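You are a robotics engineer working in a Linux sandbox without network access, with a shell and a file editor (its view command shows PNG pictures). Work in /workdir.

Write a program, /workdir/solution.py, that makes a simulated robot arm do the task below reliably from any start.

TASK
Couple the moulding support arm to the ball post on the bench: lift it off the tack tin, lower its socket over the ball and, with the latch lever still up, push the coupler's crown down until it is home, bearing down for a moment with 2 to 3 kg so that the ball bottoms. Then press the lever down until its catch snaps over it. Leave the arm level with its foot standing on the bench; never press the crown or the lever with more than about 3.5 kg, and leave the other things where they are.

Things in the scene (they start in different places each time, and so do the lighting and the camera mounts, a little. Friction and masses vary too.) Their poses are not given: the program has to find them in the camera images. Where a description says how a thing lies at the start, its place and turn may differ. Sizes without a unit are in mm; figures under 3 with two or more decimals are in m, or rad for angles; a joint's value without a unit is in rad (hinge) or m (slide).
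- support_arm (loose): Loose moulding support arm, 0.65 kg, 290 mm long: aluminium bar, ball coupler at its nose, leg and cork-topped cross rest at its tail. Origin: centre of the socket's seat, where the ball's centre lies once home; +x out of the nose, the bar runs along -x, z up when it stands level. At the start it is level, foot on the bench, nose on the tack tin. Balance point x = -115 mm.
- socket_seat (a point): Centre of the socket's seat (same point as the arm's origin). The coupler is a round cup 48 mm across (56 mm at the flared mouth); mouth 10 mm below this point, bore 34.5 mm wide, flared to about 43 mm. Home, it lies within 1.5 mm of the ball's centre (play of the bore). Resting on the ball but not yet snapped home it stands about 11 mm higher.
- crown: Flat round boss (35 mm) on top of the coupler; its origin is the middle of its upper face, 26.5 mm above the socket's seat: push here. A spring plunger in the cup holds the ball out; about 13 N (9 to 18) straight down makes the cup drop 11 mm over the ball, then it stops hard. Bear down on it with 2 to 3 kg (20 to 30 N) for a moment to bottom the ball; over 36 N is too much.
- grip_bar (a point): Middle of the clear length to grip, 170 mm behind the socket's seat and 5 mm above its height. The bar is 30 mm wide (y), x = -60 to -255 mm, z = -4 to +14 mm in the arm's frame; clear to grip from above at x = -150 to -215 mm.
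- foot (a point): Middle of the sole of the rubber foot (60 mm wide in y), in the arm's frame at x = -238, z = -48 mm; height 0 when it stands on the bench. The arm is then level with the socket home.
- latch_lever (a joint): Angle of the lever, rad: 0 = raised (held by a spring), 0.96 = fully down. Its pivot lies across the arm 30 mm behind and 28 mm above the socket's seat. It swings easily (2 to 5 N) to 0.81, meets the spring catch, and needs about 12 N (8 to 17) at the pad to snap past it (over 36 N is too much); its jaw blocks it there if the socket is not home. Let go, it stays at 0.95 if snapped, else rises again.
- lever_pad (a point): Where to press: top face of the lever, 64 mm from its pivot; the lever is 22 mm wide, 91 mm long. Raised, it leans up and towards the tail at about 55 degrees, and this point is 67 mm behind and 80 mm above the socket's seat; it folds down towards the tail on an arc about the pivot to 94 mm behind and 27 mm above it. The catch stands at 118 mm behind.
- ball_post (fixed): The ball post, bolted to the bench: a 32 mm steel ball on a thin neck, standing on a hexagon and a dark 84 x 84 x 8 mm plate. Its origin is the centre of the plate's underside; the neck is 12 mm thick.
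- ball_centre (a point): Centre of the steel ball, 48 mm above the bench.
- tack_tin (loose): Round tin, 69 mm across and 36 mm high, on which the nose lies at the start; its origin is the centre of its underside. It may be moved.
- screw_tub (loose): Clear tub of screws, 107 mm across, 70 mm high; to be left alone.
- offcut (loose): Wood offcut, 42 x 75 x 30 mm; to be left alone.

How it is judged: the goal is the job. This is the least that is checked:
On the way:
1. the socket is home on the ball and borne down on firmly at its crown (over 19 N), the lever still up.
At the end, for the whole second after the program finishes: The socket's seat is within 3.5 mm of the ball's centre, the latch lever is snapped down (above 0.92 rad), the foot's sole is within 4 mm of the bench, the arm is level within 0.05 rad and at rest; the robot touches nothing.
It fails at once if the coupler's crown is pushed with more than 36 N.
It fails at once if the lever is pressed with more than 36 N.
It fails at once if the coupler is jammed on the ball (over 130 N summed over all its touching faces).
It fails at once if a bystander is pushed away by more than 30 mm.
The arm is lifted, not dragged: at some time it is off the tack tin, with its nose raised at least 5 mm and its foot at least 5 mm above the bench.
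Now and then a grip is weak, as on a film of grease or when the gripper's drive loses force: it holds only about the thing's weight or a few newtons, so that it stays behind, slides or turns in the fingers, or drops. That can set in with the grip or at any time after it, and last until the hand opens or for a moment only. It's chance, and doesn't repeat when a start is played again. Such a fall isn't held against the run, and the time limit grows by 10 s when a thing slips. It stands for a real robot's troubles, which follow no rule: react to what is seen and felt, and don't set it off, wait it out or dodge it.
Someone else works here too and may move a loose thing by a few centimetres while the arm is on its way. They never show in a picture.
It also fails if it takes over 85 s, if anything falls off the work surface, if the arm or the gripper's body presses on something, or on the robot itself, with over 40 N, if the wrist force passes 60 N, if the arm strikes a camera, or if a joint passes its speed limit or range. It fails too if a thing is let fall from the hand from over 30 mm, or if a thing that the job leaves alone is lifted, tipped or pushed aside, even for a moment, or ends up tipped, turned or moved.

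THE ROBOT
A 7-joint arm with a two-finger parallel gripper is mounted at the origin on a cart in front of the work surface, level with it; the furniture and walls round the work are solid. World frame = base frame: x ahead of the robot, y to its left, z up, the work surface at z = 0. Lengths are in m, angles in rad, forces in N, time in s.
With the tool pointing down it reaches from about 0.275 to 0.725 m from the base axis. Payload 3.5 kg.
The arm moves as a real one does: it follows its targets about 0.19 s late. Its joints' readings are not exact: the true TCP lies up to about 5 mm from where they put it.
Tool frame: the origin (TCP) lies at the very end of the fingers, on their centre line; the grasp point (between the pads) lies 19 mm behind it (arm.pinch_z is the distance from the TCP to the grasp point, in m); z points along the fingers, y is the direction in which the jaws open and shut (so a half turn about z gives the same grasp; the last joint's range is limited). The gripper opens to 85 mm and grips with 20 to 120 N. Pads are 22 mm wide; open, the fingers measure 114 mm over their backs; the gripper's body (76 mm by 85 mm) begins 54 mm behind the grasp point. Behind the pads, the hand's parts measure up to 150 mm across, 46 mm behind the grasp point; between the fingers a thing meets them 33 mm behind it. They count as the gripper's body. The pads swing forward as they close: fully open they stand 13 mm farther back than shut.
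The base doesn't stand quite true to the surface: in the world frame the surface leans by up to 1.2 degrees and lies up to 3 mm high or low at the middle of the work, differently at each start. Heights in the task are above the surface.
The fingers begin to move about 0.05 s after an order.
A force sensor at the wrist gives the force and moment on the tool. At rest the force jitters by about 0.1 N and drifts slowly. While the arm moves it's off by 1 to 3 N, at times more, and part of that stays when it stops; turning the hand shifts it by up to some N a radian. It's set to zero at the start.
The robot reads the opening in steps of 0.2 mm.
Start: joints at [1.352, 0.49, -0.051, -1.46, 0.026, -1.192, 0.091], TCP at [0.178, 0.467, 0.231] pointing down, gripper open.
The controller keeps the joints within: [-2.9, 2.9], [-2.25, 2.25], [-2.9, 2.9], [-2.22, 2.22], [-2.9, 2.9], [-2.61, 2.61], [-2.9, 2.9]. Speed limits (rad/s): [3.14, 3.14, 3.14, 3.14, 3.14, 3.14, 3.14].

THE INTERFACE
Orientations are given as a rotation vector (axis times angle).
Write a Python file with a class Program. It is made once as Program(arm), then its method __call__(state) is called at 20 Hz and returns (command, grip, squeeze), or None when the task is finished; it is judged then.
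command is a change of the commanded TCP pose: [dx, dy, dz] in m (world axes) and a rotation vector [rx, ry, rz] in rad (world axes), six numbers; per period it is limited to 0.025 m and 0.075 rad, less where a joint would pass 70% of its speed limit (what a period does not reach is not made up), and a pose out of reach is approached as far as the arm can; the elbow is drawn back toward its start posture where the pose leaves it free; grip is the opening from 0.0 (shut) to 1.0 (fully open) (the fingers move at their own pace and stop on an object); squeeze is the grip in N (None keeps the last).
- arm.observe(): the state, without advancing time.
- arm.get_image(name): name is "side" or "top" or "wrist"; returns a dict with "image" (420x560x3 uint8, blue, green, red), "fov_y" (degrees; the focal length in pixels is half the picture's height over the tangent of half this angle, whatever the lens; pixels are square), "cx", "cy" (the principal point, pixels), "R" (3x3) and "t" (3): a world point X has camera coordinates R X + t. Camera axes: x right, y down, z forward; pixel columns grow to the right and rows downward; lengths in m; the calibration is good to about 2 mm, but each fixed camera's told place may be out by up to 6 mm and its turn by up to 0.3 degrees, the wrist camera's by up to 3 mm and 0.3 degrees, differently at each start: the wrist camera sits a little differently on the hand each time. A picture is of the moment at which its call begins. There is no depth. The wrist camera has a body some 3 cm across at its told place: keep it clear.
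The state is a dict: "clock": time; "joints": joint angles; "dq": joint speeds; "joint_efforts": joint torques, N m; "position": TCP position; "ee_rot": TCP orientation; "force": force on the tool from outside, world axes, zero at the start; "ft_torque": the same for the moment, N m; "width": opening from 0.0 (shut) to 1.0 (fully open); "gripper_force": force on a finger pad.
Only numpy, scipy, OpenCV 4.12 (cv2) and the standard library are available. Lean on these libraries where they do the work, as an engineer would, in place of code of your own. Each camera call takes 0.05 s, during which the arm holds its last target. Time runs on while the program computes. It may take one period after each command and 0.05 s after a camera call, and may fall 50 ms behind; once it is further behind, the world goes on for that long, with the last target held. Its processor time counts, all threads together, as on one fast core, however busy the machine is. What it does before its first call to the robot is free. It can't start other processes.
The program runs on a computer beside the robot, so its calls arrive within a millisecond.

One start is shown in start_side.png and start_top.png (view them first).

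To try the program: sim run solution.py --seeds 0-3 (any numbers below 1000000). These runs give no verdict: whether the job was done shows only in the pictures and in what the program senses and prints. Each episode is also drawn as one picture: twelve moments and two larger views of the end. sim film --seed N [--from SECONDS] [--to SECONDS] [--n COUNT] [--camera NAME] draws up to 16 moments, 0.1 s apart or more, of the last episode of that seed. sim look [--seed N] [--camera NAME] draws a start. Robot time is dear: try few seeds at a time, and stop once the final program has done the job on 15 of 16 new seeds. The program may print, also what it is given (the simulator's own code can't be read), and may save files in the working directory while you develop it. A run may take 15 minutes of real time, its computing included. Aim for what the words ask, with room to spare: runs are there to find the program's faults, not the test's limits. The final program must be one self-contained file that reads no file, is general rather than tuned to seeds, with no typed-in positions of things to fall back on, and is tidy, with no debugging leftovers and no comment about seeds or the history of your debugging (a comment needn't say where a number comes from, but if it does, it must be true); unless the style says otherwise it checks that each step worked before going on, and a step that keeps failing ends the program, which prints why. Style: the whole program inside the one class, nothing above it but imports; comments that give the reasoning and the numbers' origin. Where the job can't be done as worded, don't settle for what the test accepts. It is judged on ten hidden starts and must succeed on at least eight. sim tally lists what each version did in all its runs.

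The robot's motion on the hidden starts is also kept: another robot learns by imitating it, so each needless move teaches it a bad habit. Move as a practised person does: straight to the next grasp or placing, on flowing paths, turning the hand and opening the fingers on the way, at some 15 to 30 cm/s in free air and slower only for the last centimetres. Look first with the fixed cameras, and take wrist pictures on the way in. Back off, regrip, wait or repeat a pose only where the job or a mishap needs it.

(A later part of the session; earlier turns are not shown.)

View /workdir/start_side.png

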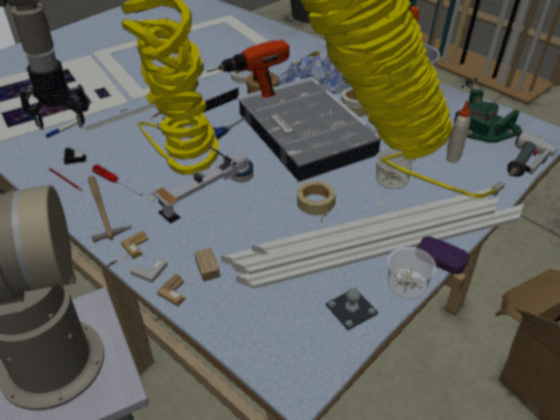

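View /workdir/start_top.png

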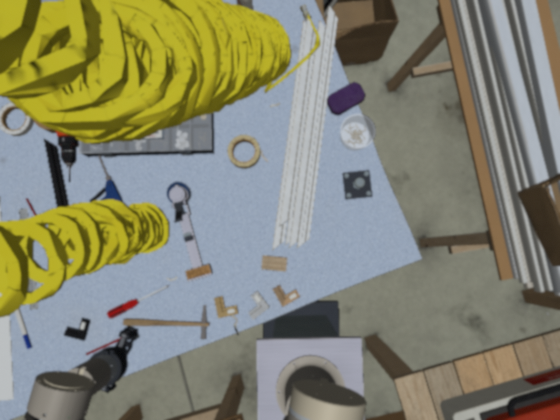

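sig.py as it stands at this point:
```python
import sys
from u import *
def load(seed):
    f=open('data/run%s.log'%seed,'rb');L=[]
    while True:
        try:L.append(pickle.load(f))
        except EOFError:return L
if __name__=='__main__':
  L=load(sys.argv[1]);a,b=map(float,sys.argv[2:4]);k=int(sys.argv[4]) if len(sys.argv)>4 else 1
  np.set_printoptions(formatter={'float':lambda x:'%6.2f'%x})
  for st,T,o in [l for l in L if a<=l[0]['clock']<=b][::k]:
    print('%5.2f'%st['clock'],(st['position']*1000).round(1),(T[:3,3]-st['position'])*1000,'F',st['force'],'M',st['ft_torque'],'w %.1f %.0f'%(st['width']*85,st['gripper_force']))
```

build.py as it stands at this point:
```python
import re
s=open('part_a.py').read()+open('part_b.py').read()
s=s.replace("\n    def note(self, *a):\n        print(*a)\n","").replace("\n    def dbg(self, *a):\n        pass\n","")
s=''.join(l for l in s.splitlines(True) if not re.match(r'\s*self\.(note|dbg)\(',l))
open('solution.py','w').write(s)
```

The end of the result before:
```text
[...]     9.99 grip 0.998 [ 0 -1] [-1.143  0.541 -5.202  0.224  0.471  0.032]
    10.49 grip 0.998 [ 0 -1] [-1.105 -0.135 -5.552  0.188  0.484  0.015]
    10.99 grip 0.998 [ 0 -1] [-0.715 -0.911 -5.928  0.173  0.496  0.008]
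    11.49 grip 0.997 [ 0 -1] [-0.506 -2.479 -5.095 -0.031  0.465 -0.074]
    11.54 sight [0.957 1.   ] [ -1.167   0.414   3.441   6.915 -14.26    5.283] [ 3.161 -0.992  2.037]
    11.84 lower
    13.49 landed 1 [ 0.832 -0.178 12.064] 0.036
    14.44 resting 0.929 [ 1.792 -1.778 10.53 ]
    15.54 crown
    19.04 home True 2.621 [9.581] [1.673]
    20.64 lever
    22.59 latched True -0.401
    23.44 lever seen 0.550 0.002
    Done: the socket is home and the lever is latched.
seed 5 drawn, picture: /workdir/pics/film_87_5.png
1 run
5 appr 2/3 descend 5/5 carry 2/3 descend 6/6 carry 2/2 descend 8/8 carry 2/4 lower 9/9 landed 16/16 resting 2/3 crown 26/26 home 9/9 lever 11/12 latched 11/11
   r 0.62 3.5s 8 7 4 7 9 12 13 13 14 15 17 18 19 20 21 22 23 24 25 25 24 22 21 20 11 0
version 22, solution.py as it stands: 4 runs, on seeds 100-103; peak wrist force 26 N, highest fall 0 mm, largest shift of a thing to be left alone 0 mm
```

```bash
cd /workdir && python3 sig.py 5 6.2 7.1; echo; python3 sig.py 5 8.8 9.5
```

```text
 6.24 [433.60 343.00  41.20] [  0.75   0.04   0.92] F [  3.20  -1.54  -0.12] M [ -0.10  -0.10  -0.10] w 50.9 0
 6.29 [433.60 343.20  40.80] [  0.77  -0.10   1.35] F [  3.04  -1.64  -0.33] M [ -0.10  -0.10  -0.11] w 43.5 0
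 6.34 [433.70 343.40  40.90] [  0.64  -0.31   1.24] F [  3.37  -1.72   0.43] M [ -0.09  -0.10  -0.11] w 35.9 0
 6.39 [433.80 343.80  40.90] [  0.52  -0.71   1.24] F [  3.19  -2.18   4.57] M [ -0.28  -0.22  -0.17] w 29.5 24
 6.44 [433.70 343.80  41.30] [  0.60  -0.77   9.87] F [  0.78  -1.44   6.90] M [  0.23  -0.20  -0.05] w 27.7 120
 6.54 [433.70 343.80  41.30] [  0.57  -0.81  16.59] F [  2.66  -0.76   2.50] M [ -0.05   0.03  -0.18] w 27.7 119
 6.59 [433.20 343.20  41.50] [  1.15  -0.22  25.35] F [  4.33  -0.30  -4.71] M [  0.11  -0.21   0.04] w 27.7 118
 6.64 [431.70 341.70  43.30] [  2.58   1.25  33.56] F [  4.03  -0.96  -5.31] M [  0.01  -0.01  -0.06] w 27.7 117
 6.69 [431.00 340.60  47.60] [  3.33   2.35  39.19] F [  2.45  -1.37  -3.31] M [ -0.09  -0.01  -0.08] w 29.2 34
 6.74 [431.50 340.80  54.40] [  2.74   2.19  42.43] F [  2.22  -3.16  -2.24] M [ -0.13  -0.03  -0.14] w 29.2 25
 6.79 [432.40 341.20  62.70] [  1.83  -0.05  42.71] F [  2.15  -4.15  -1.31] M [ -0.51  -0.00  -0.16] w 29.2 12
 6.84 [433.30 342.00  71.70] [  0.83 -11.43  45.30] F [  4.18  -1.30  -1.02] M [ -0.06  -0.14  -0.10] w 23.0 0
 6.94 [434.20 342.40  89.50] [  0.06  -1.28  15.92] F [  3.65  -0.54   0.22] M [ -0.06  -0.16  -0.10] w 7.1 0
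 6.99 [433.90 341.80  96.50] [  0.32  -0.64   8.93] F [  3.64  -0.36   0.18] M [ -0.05  -0.12  -0.09] w 0.5 0
 7.04 [433.80 340.40 102.40] [  0.49   0.71   2.99] F [  3.33  -2.02   1.76] M [ -0.15  -0.07  -0.11] w 0.0 0
 7.09 [434.60 340.20 105.50] [ -0.35   0.97  -0.12] F [  3.37  -1.97   2.20] M [ -0.11  -0.17  -0.10] w 0.0 0

 8.84 [430.50 341.40  40.00] [  0.44  -0.03   1.37] F [  3.17  -1.63   0.24] M [ -0.09  -0.09  -0.10] w 43.5 0
 8.89 [430.60 341.50  40.20] [  0.33  -0.15   1.20] F [  3.30  -1.74   0.73] M [ -0.11  -0.11  -0.10] w 35.9 0
 8.94 [430.80 341.90  40.30] [  0.14  -0.54   1.10] F [  5.30  -1.60   0.91] M [ -0.55  -0.37  -0.16] w 29.3 25
 8.99 [430.80 342.00  40.60] [  0.13  -0.68   9.74] F [  3.79   0.03   5.20] M [  0.31  -0.33  -0.10] w 27.7 119
 9.09 [430.80 342.00  40.60] [  0.12  -0.73  16.46] F [  3.81  -0.75   3.17] M [ -0.04  -0.25  -0.14] w 27.7 119
 9.14 [429.90 341.20  40.80] [  1.00   0.07  25.29] F [  4.26  -0.56  -3.95] M [  0.12  -0.24   0.05] w 27.7 118
 9.19 [428.10 339.60  42.40] [  2.79   1.66  33.65] F [  3.13  -1.43  -6.70] M [  0.03   0.23  -0.08] w 27.7 119
 9.24 [426.90 338.30  46.40] [  4.02   2.97  39.67] F [  1.67  -2.57  -7.53] M [ -0.05   0.68  -0.17] w 27.7 119
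 9.29 [427.40 338.30  52.80] [  3.48   2.93  43.17] F [  2.56  -2.54  -7.50] M [ -0.04   0.43  -0.13] w 27.7 119
 9.34 [428.60 339.20  61.20] [  2.29   0.17  43.41] F [  4.72  -0.00  -6.14] M [  0.05   0.34  -0.09] w 27.7 119
 9.39 [429.20 340.00  70.10] [  1.64  -4.17  41.73] F [  3.84  -0.88  -6.92] M [  0.10   0.32  -0.08] w 27.7 119
 9.44 [429.30 340.30  79.10] [  1.48 -18.38  41.34] F [  2.87  -0.75  -6.15] M [  0.09   0.36  -0.10] w 27.7 119
```

```bash
cd /workdir && python3 build.py && python3 -m pyflakes solution.py; awk 'length>102' solution.py; sed -n '/-- onto the ball/,$p' solution.py
```

```bash
cd /workdir && sim run solution.py --seeds 200-205
```

```text
    # ------------------------------------------------------------------ onto the ball

    def over_ball(self, height):
        """The hand that holds the seat at a height above the ball's centre. The nose is raised
        by half of what it will rest at, so the socket lands first, while the foot is free."""
        pitch = 0.5 * self.PROUD / self.FOOT_X
        seat = self.pose(self.post[:3, 3] + [0, 0, height], self.berth_yaw, pitch)
        return seat @ np.linalg.inv(self.held)

    def carry(self):
        """Lift straight off the tin, then swing over to the post, watching the grip."""
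        start = self.hand[2, 3]

        def watch():
            load = self.wrench(3) - self.empty
            aloft = self.hand[2, 3] > start + 0.025
            if self.width() < self.BAR_WIDTH - 0.008:
                raise self.Mishap('the support fell from the fingers')
            if aloft and np.linalg.norm(load[:3]) > 22:
                raise self.Mishap('the support ran into something')
            # It weighs 6.4 N: with half of that gone, or half the squeeze, look at once.
            suspect = load[2] > -3.2 or self.state['gripper_force'] < 0.5 * self.SQUEEZE
            waited = self.state['clock'] - self.looked
            if aloft and waited > (0.12 if suspect else 0.45):
                self.check_grip()

        # A fallen support lies nose down, and is levelled on the way up.
        seat = self.target @ self.held
        level = self.pose(np.r_[seat[:2, 3], self.SEAT_HEIGHT + self.LIFT], self.yaw_of(seat))
        yield from self.travel(level @ np.linalg.inv(self.held), 0.2, 0.022, 0.15, watch)
        hover = self.over_ball(self.SEAT_HEIGHT + self.LIFT - self.post[2, 3])
        yield from self.cross(lambda: hover, 0.035, 0.05, watch)

    def sight(self):
        """While the hand slows down over the post, find the held support and the post in the same
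        cameras. That takes the cameras' and the joints' errors out of the aim."""
        pictures = []
        for name in ('side', 'top', 'wrist'):
            picture = self.check_grip() if name == 'wrist' else self.look(name)
            hand = picture['hand']  # the hand still moves, so put each camera in its frame
            pictures.append(dict(picture, R=picture['R'] @ hand[:3, :3],
                                 t=picture['R'] @ hand[:3, 3] + picture['t']))
            self.steer(self.over_ball(0.055), 0.15)
            yield
        spread = [0.003, 0.001, 0.004, 0.01, 0.03, 0.012]
        (held, post), fitting = self.fit(
            (self.support_parts(), self.held, self.MIDDLE, spread, pictures), self.post_thing())
        self.held, self.post = held, post

    def lower(self):
        """Lower each end until it carries its share of the weight, about 3 N, and let the ball
        push the flared mouth sideways. Returns whether the ball is in the socket."""
        yield from self.travel(self.over_ball(0.029), 0.09, 0.002, 0.02)
        for _ in range(3):
            self.creep(np.array([0, 0, -0.015]))
            yield
        free, resting = self.wrench(3), 0
        for _ in range(70):
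            seat = self.hand @ self.held
            height = seat[2, 3] - self.post[2, 3]
            force, moment = (self.wrench() - free).reshape(2, 3)
            sensor = self.hand[:3, 3] - self.SENSOR * self.hand[:3, 2]
            moment = moment + np.cross(sensor - seat[:3, 3], force)
            on_foot = moment @ seat[:3, 1] / -self.FOOT_X
            on_ball = force[2] - on_foot
            resting += on_ball > 1.8 and on_foot > 2.5
            if resting or height < -0.004:
                break
            nose, tail = (0.014 * np.clip(1 - load / 4, -0.7, 1) for load in (on_ball, on_foot))
            if seat[2, 0] > 0.09:  # the rim is on the ball: don't tip the arm further
                tail = min(tail, nose)
            push = np.linalg.norm(force[:2])
            aside = force[:2] / max(push, 1e-6) * np.clip(0.0025 * (push - 0.8), 0, 0.007)
            self.creep(np.r_[aside, -nose], seat[:3, 1] * (tail - nose) / self.FOOT_X,
                       (self.target @ self.held)[:3, 3])
            yield
        # With the rim on top of the ball the seat would stand up to 26 mm high.
        return resting and 0.0 < height < 0.022

    def place(self):
        """Set the socket on the ball and the foot on the bench; after a miss, rise and re-aim."""
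        for _ in range(3):
            yield from self.sight()
            if (yield from self.lower()):
                break
            self.check_grip()
            yield from self.travel(self.moved(self.target, [0, 0, 0.035]), 0.1)
        else:
            raise self.Mishap('the socket did not find the ball')
        self.support = self.hand @ self.held
        self.target = self.moved(self.target, [0, 0, (self.hand - self.target)[2, 3] + 0.001])
        yield from self.let_go()

    def let_go(self):
        self.velocity, self.opening = np.zeros(6), 0.052
        for _ in range(20):
            yield
            if self.width() > 0.04:
                break
        # Straight up, until the fingers are above the catch and the cross rest.
        yield from self.travel(self.moved(self.target, [0, 0, 0.085]), self.SPEED, 0.04, self.SPEED)

    def on_ball(self):
        offset = (self.support - self.post)[:3, 3]
        return np.hypot(*offset[:2]) < 0.014 and -0.008 < offset[2] < 0.022

    # ------------------------------------------------------------------ crown and lever

    def fingertip(self, point, by_edge=False):
        """The shut hand that touches a point of the support with the lowest part of its tip, or
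        with the tip's tailward edge, as it meets the sloping lever."""
        back, right = self.lean
        lowest = self.TIP * [-max(by_edge, min(back / 0.1, 1)), min(right / 0.1, 1)]
        return self.support @ self.hand_pose(point, back, right) @ self.pose(-np.r_[lowest, 0])

    def press(self, free, aim, floor, brisk, enough):
        """Press straight down until enough(push, height), but not below the floor.

        The target is held a small lead below the fingertip's measured height, and the lead
        shrinks as the push nears its aim, so little piles up in the arm's 0.19 s delay. Pressed
        on the bench, the arm was 6 to 12 N/mm stiff and its force went on rising at up to 40 N/s
        after it had stopped; so the lead goes by the push to be expected 0.2 s ahead. Above the
        height `brisk` no hard stop can come, and the lead may be longer."""
        extra, before = 0.0, np.inf
        for _ in range(120):
            push, height = self.state['force'][2] - free[2], self.hand[2, 3]
            if enough(push, height):
                return True
            if height < floor:
                break
            rise = max(self.forces[-1][2] - self.forces[-3][2], 0) / 0.1
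            short = aim - push - 0.2 * rise
            # Joint friction can swallow a short lead: lengthen it while nothing gives.
            stalled, before = before - height < 0.00015, height
            extra = max(extra + 0.000022 * short, 0) if stalled and push > 4 else extra * 0.8
            # Near the aim the lead stays short and does not reverse, or the push would swing.
            longest = 0.0008 if push > aim - 4 else 0.0038 if height > brisk else 0.0024
            lead = max(min(0.0008 + 0.00014 * short, longest) + extra,
                       0.0001 if push < aim + 3 else -0.001)
            # Give way to side loads, which would tip the support or bind the ball in its bore.
            aside = np.clip(0.0004 * (self.wrench()[:2] - free[:2]), -0.003, 0.003) * (push > 6)
            self.creep(np.r_[aside, min(height - lead - self.target[2, 3], 0.001) / 0.05])
            yield
        return False

    def push_home(self):
        """See that the socket rests on the ball, then press the crown with the shut fingers."""
        # Over the raised lever, whose end stands 103 mm above the seat, shutting the fingers.
        self.lean = self.press_leans(self.support[None], self.state['joints'][None])[0][0]
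        self.opening = 0.0
        bump = self.guard(15, 'the hand ran into something on its way to the crown')
        yield from self.travel(self.fingertip([-0.115, 0, 0.135]), self.SPEED, 0.02, 0.2, bump)
        pictures = [self.look('wrist')]
        self.steer(self.fingertip([-0.02, 0, 0.13]), 0.2, 0.2)
        yield
        pictures.append(self.look('side'))
        spread = [0.003, 0.003, 0.003, 0.01, 0.02, 0.02]
        (self.support,), (fitting,) = self.fit(
            (self.support_parts(), self.support, self.MIDDLE, spread, pictures))
        if fitting < 0.55 or not self.on_ball():
            raise self.Mishap('the socket is not resting on the ball')
        yield from self.travel(self.fingertip([-0.02, 0, 0.13]), 0.2, 0.035, 0.2, bump)
        yield from self.travel(self.fingertip(self.CROWN + [0, 0, 0.04]), 0.2, 0.02, 0.1, bump)
        yield from self.travel(self.fingertip(self.CROWN + [0, 0, 0.006]), 0.1, 0.001, 0.015, bump)

        # The aim, 25 N, is the middle of 2 to 3 kg. The ball has bottomed once the cup has dropped
        # most of its 11 mm (or stands that low already) and has then stood for 0.4 s under 21 N.
        crown = self.fingertip(self.CROWN)[2, 3]
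        home = crown - (self.support - self.post)[2, 3]
        touched, firm = [], []

        def bottomed(push, height):
            if push > 4:
                touched.append(height)
            if push > 21 and (touched[0] - height > 0.007 or height < home + 0.004):
                firm.append(height)
            return len(firm) >= 8 and firm[-8] - height < 0.0007

        pressed = yield from self.press(self.wrench(3), 25, home - 0.012, home + 0.009, bottomed)
        height = self.hand[2, 3]
        if not pressed:
            raise self.Mishap('the socket did not go home')
        # The touch gives the support's height better than any picture.
        yaw = self.yaw_of(self.support)
        self.support = self.pose(self.support[:3, 3], yaw)
        self.support[2, 3] += height - self.fingertip(self.CROWN)[2, 3]
        self.post[2, 3] = self.support[2, 3]
        self.velocity = np.zeros(6)

    def latch(self):
        """Follow the lever's arc, 68 mm from its pivot: on the pad, and clear of the catch."""
        def pad(slope):
            point, = self.apply(self.lever_frame(np.radians(slope)), np.array([[-0.068, 0, 0]]))
            return self.fingertip(point, by_edge=True)

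        yield from self.travel(self.fingertip(self.CROWN + [0, 0, 0.04]), 0.15, 0.018, 0.15)
        yield from self.travel(pad(72), 0.15, 0.01, 0.08)
        free, bump = self.wrench(3), self.guard(16, 'the lever does not swing freely')
        for slope in (55, 42, 30, 20):
            yield from self.travel(pad(slope), 0.08, 0.008, 0.06, bump)
        # It meets the catch at 8.6 degrees, 10 mm above flat.
        yield from self.travel(pad(13), 0.05, 0.001, 0.012, bump)
        flat = pad(0)[2, 3]
        # 22 N overcomes the stiffest catch; past it, a light push on the stop will do.
        snapped = yield from self.press(free, 22, flat - 0.008, flat + 0.004,
                                        lambda push, height: height < flat + 0.003 and push > 11)
        self.velocity = np.zeros(6)
        yield from self.travel(self.moved(self.target, [0, 0, 0.095]), 0.2)
        yield from self.pause(0.15)

        pictures = [self.look('side')]
        spots = np.array([[x, y, -0.002] for x in (-0.085, -0.07, -0.055) for y in (-0.005, 0.005)])
        down, up = (self.likeness([(self.apply(self.lever_frame(slope), spots), 'dark', 1)],
                                  self.support[None], pictures)[0] for slope in (0, self.LEVER_UP))
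        if not snapped or up > down + 0.05:
            raise self.Mishap('the lever did not stay down')

    # ------------------------------------------------------------------ mishaps

    def set_down(self):
        """Put down a support that has slipped but is still between the pads. Its nose has most
        likely swung down onto whatever is below, so it is shifted no more than it takes to get
        the foot and fingers over bare bench, and not so that the nose ploughs into things."""
        seat = self.hand @ self.held
        # The place it came from is free, though the map still shows the support itself there.
        if np.linalg.norm((seat - self.support)[:2, 3]) > 0.03:
            shifts = np.mgrid[-12:13, -12:13, 0:1].reshape(3, -1).T * 0.01
            goals = self.pose(shifts) @ self.target
            tail = self.apply(seat, self.box(-250, -160, 35, 0, 0)[::2])
            nose = self.apply(seat, np.array([[-0.04, 0, 0], [0, 0, 0]]))
            swept = np.concatenate([nose + share * shifts[:, None] for share in (0.3, 0.6, 1)], 1)
            nose_room = min(self.room_at(nose[None]).min(), 0.035)
            cost = (self.shortfall(self.room_at(tail + shifts[:, None]).min(1), 0.015, 0.005)
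                    + self.shortfall(self.room_at(swept).min(1), nose_room, 0.005)
                    + (np.linalg.norm(shifts, axis=1) / 0.03) ** 2
                    + self.rehearse(self.state['joints'], [(goals, 0.5, 2)])[1])
            goal, before = goals[cost.argmin()], self.wrench()
            while self.steer(goal, 0.08) > 0 and np.linalg.norm((self.wrench() - before)[:2]) < 8:
                yield
        # In slack pads the bar turns level easily, so only the foot's landing pushes back. Nose
        # down on the bench, the fingertips are 25 mm above it.
        self.squeeze = 25.0
        yield from self.press(self.empty, 18, 0.02, 0.04,
                              lambda push, _: push > 6 or self.width() < 0.02)

    def recover(self):
        """Stop, put down what is still held, and find the support afresh."""
        self.halt()
        yield from self.pause(0.3)
        if self.opening == 0 and self.width() > 0.02:
            yield from self.set_down()
        if self.opening == 0 and self.width() > 0.01:
            yield from self.let_go()
        # If it has simply stayed behind, a wrist picture shows that, and the hand can stay near.
        was = self.support
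        if not self.on_ball() and np.hypot(*(was @ self.grasp - self.hand)[:2, 3]) < 0.04:
            self.opening, self.looked, self.in_sight = self.OPEN, -1.0, False
            yield from self.pause(0.4)
            self.track()
            if self.in_sight and np.linalg.norm((self.support - was)[:3, 3]) < 0.008:
                return
        # Back along the fingers until they are above the raised lever's end.
        rise = max(0.17 - self.target[2, 3], 0.01)
        above = self.target @ self.pose([0, 0, rise / self.target[2, 2]])
        yield from self.travel(above, 0.2, 0.03, 0.15)
        self.opening = self.OPEN
        # Drawn in toward the base, the robot hides little; if it still does, try the other side.
        bearing = np.clip(np.arctan2(above[1, 3], above[0, 3]), -0.6, 0.6)
        for turn in (bearing, bearing - np.copysign(0.7, bearing)):
            stand = self.pose([0, 0, 0.25], turn) @ self.hand_pose([0.33, 0, 0])
            yield from self.travel(stand, self.SPEED)
            yield from self.pause(0.3)
            # An order out of reach is not carried out, so check the tracked target too.
            if np.linalg.norm((self.hand - self.target)[:3, 3]) > 0.005:
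                self.target = self.sent = self.hand
            pictures = [self.look(name) for name in ('top', 'side', 'wrist')]
            if self.find_support(pictures, fallen=True):
                return
        raise self.GiveUp('the support is not to be seen standing upright')

    # ------------------------------------------------------------------ the job

    def run(self):
        self.first_pictures = [self.look('top'), self.look('side')]
        self.find_post()
        if not self.find_support(self.first_pictures):
            raise self.GiveUp('the support is not to be seen')
        self.hose = self.find_hose(self.first_pictures[0])
        self.map_bench(self.first_pictures[0])
        for tries_left in range(4, -1, -1):
            try:
                if not self.on_ball():
                    yield from self.reach_for_bar()
                    yield from self.close_on_bar()
                    yield from self.carry()
                    yield from self.place()
                yield from self.push_home()
                yield from self.latch()
                print('Done: the socket is home and the lever is latched.')
                return
            except self.Mishap as mishap:
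                print('Mishap:', mishap)
                yield from self.recover()
                if not tries_left:
                    raise self.GiveUp(f'five tries failed; in the last, {mishap}')
```

```text
seed 200: ran (22.2 s, 0.15 s of it while the program computed)
  peaks (forces smoothed over 0.04 s; joint_speed as a share of its limit): {'wrist_N': 23.95, 'joint_speed': 0.24}
  printed:
    Done: the socket is home and the lever is latched.
seed 201: ran (20.48 s, 0.23 s of it while the program computed)
  peaks (forces smoothed over 0.04 s; joint_speed as a share of its limit): {'wrist_N': 26.2, 'joint_speed': 0.26}
  printed:
    Done: the socket is home and the lever is latched.
seed 202: ran (24.34 s, 0.54 s of it while the program computed)
  peaks (forces smoothed over 0.04 s; joint_speed as a share of its limit): {'wrist_N': 25.48, 'joint_speed': 0.25}
  printed:
    Mishap: the support slipped in the fingers
    Done: the socket is home and the lever is latched.
seed 203: ran (47.4 s, 1.25 s of it while the program computed)
  peaks (forces smoothed over 0.04 s; joint_speed as a share of its limit): {'wrist_N': 24.27, 'joint_speed': 0.31}
  printed:
    Mishap: the support slipped in the fingers
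    Mishap: the support slipped in the fingers
    Done: the socket is home and the lever is latched.
seed 204: ran (20.28 s, 0.13 s of it while the program computed)
  peaks (forces smoothed over 0.04 s; joint_speed as a share of its limit): {'wrist_N': 24.12, 'joint_speed': 0.28}
  printed:
    Done: the socket is home and the lever is latched.
seed 205: ran (21.24 s, 0.14 s of it while the program computed)
  peaks (forces smoothed over 0.04 s; joint_speed as a share of its limit): {'wrist_N': 25.58, 'joint_speed': 0.23}
  printed:
    Done: the socket is home and the lever is latched.
seed 200 drawn, picture: /workdir/pics/film_93_200.png
seed 201 drawn, picture: /workdir/pics/film_93_201.png
seed 202 drawn, picture: /workdir/pics/film_93_202.png
seed 203 drawn, picture: /workdir/pics/film_93_203.png
seed 204 drawn, picture: /workdir/pics/film_93_204.png
seed 205 drawn, picture: /workdir/pics/film_93_205.png
6 run
```

View /workdir/pics/film_93_203.png

View /workdir/pics/film_93_202.png

```bash
cd /workdir && sim tally | tail -1
```

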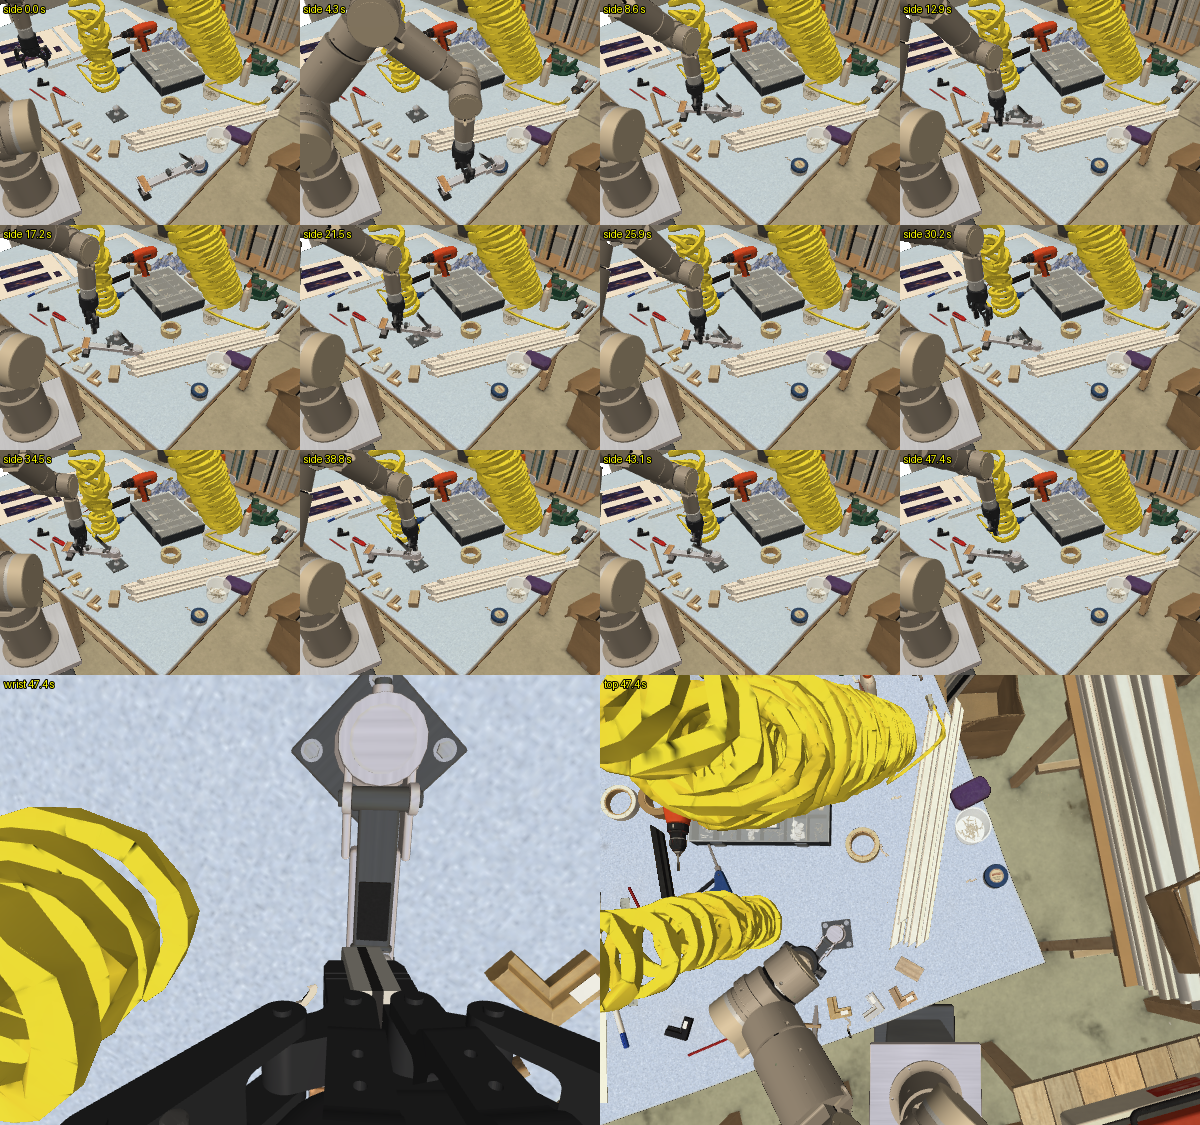

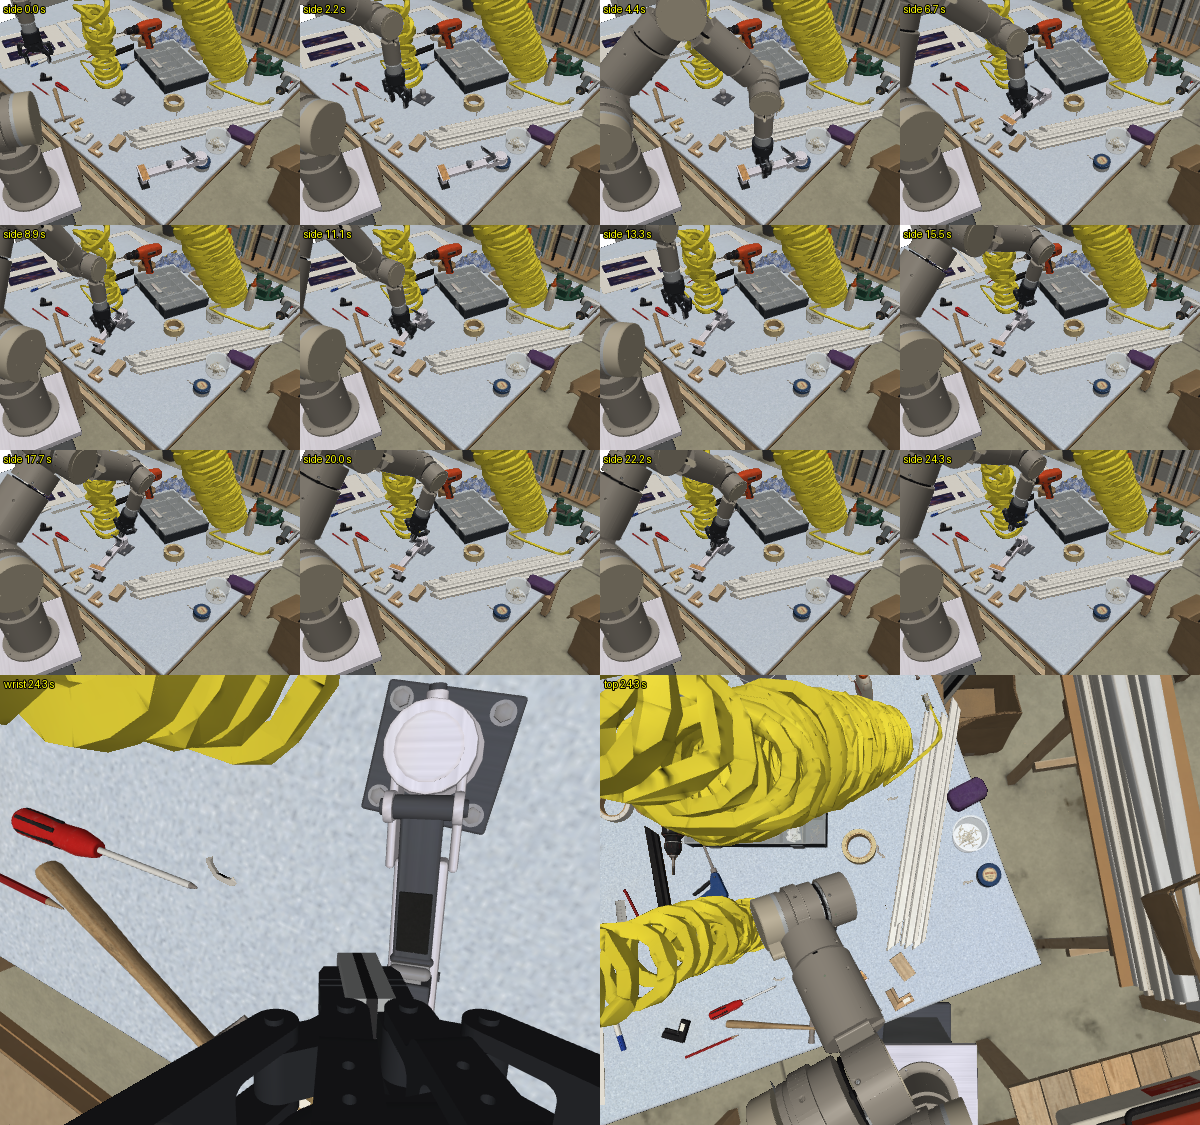

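```text
version 24, solution.py as it stands: 6 runs, on seeds 200-205; peak wrist force 26 N, highest fall 5 mm, largest shift of a thing to be left alone 0 mm
```

```bash
cd /workdir && sim film --seed 203 --from 6.8 --to 8.6 --n 16 --camera wrist;  sim film --seed 203 --from 20 --to 23 --n 16 --camera wrist; sim film --seed 202 --from 6.8 --to 9.0 --n 16 --camera wrist
```

```text
picture: /workdir/pics/part_5_203.png
picture: /workdir/pics/part_6_203.png
picture: /workdir/pics/part_7_202.png
```

View /workdir/pics/part_5_203.png

View /workdir/pics/part_6_203.png

View /workdir/pics/part_7_202.png

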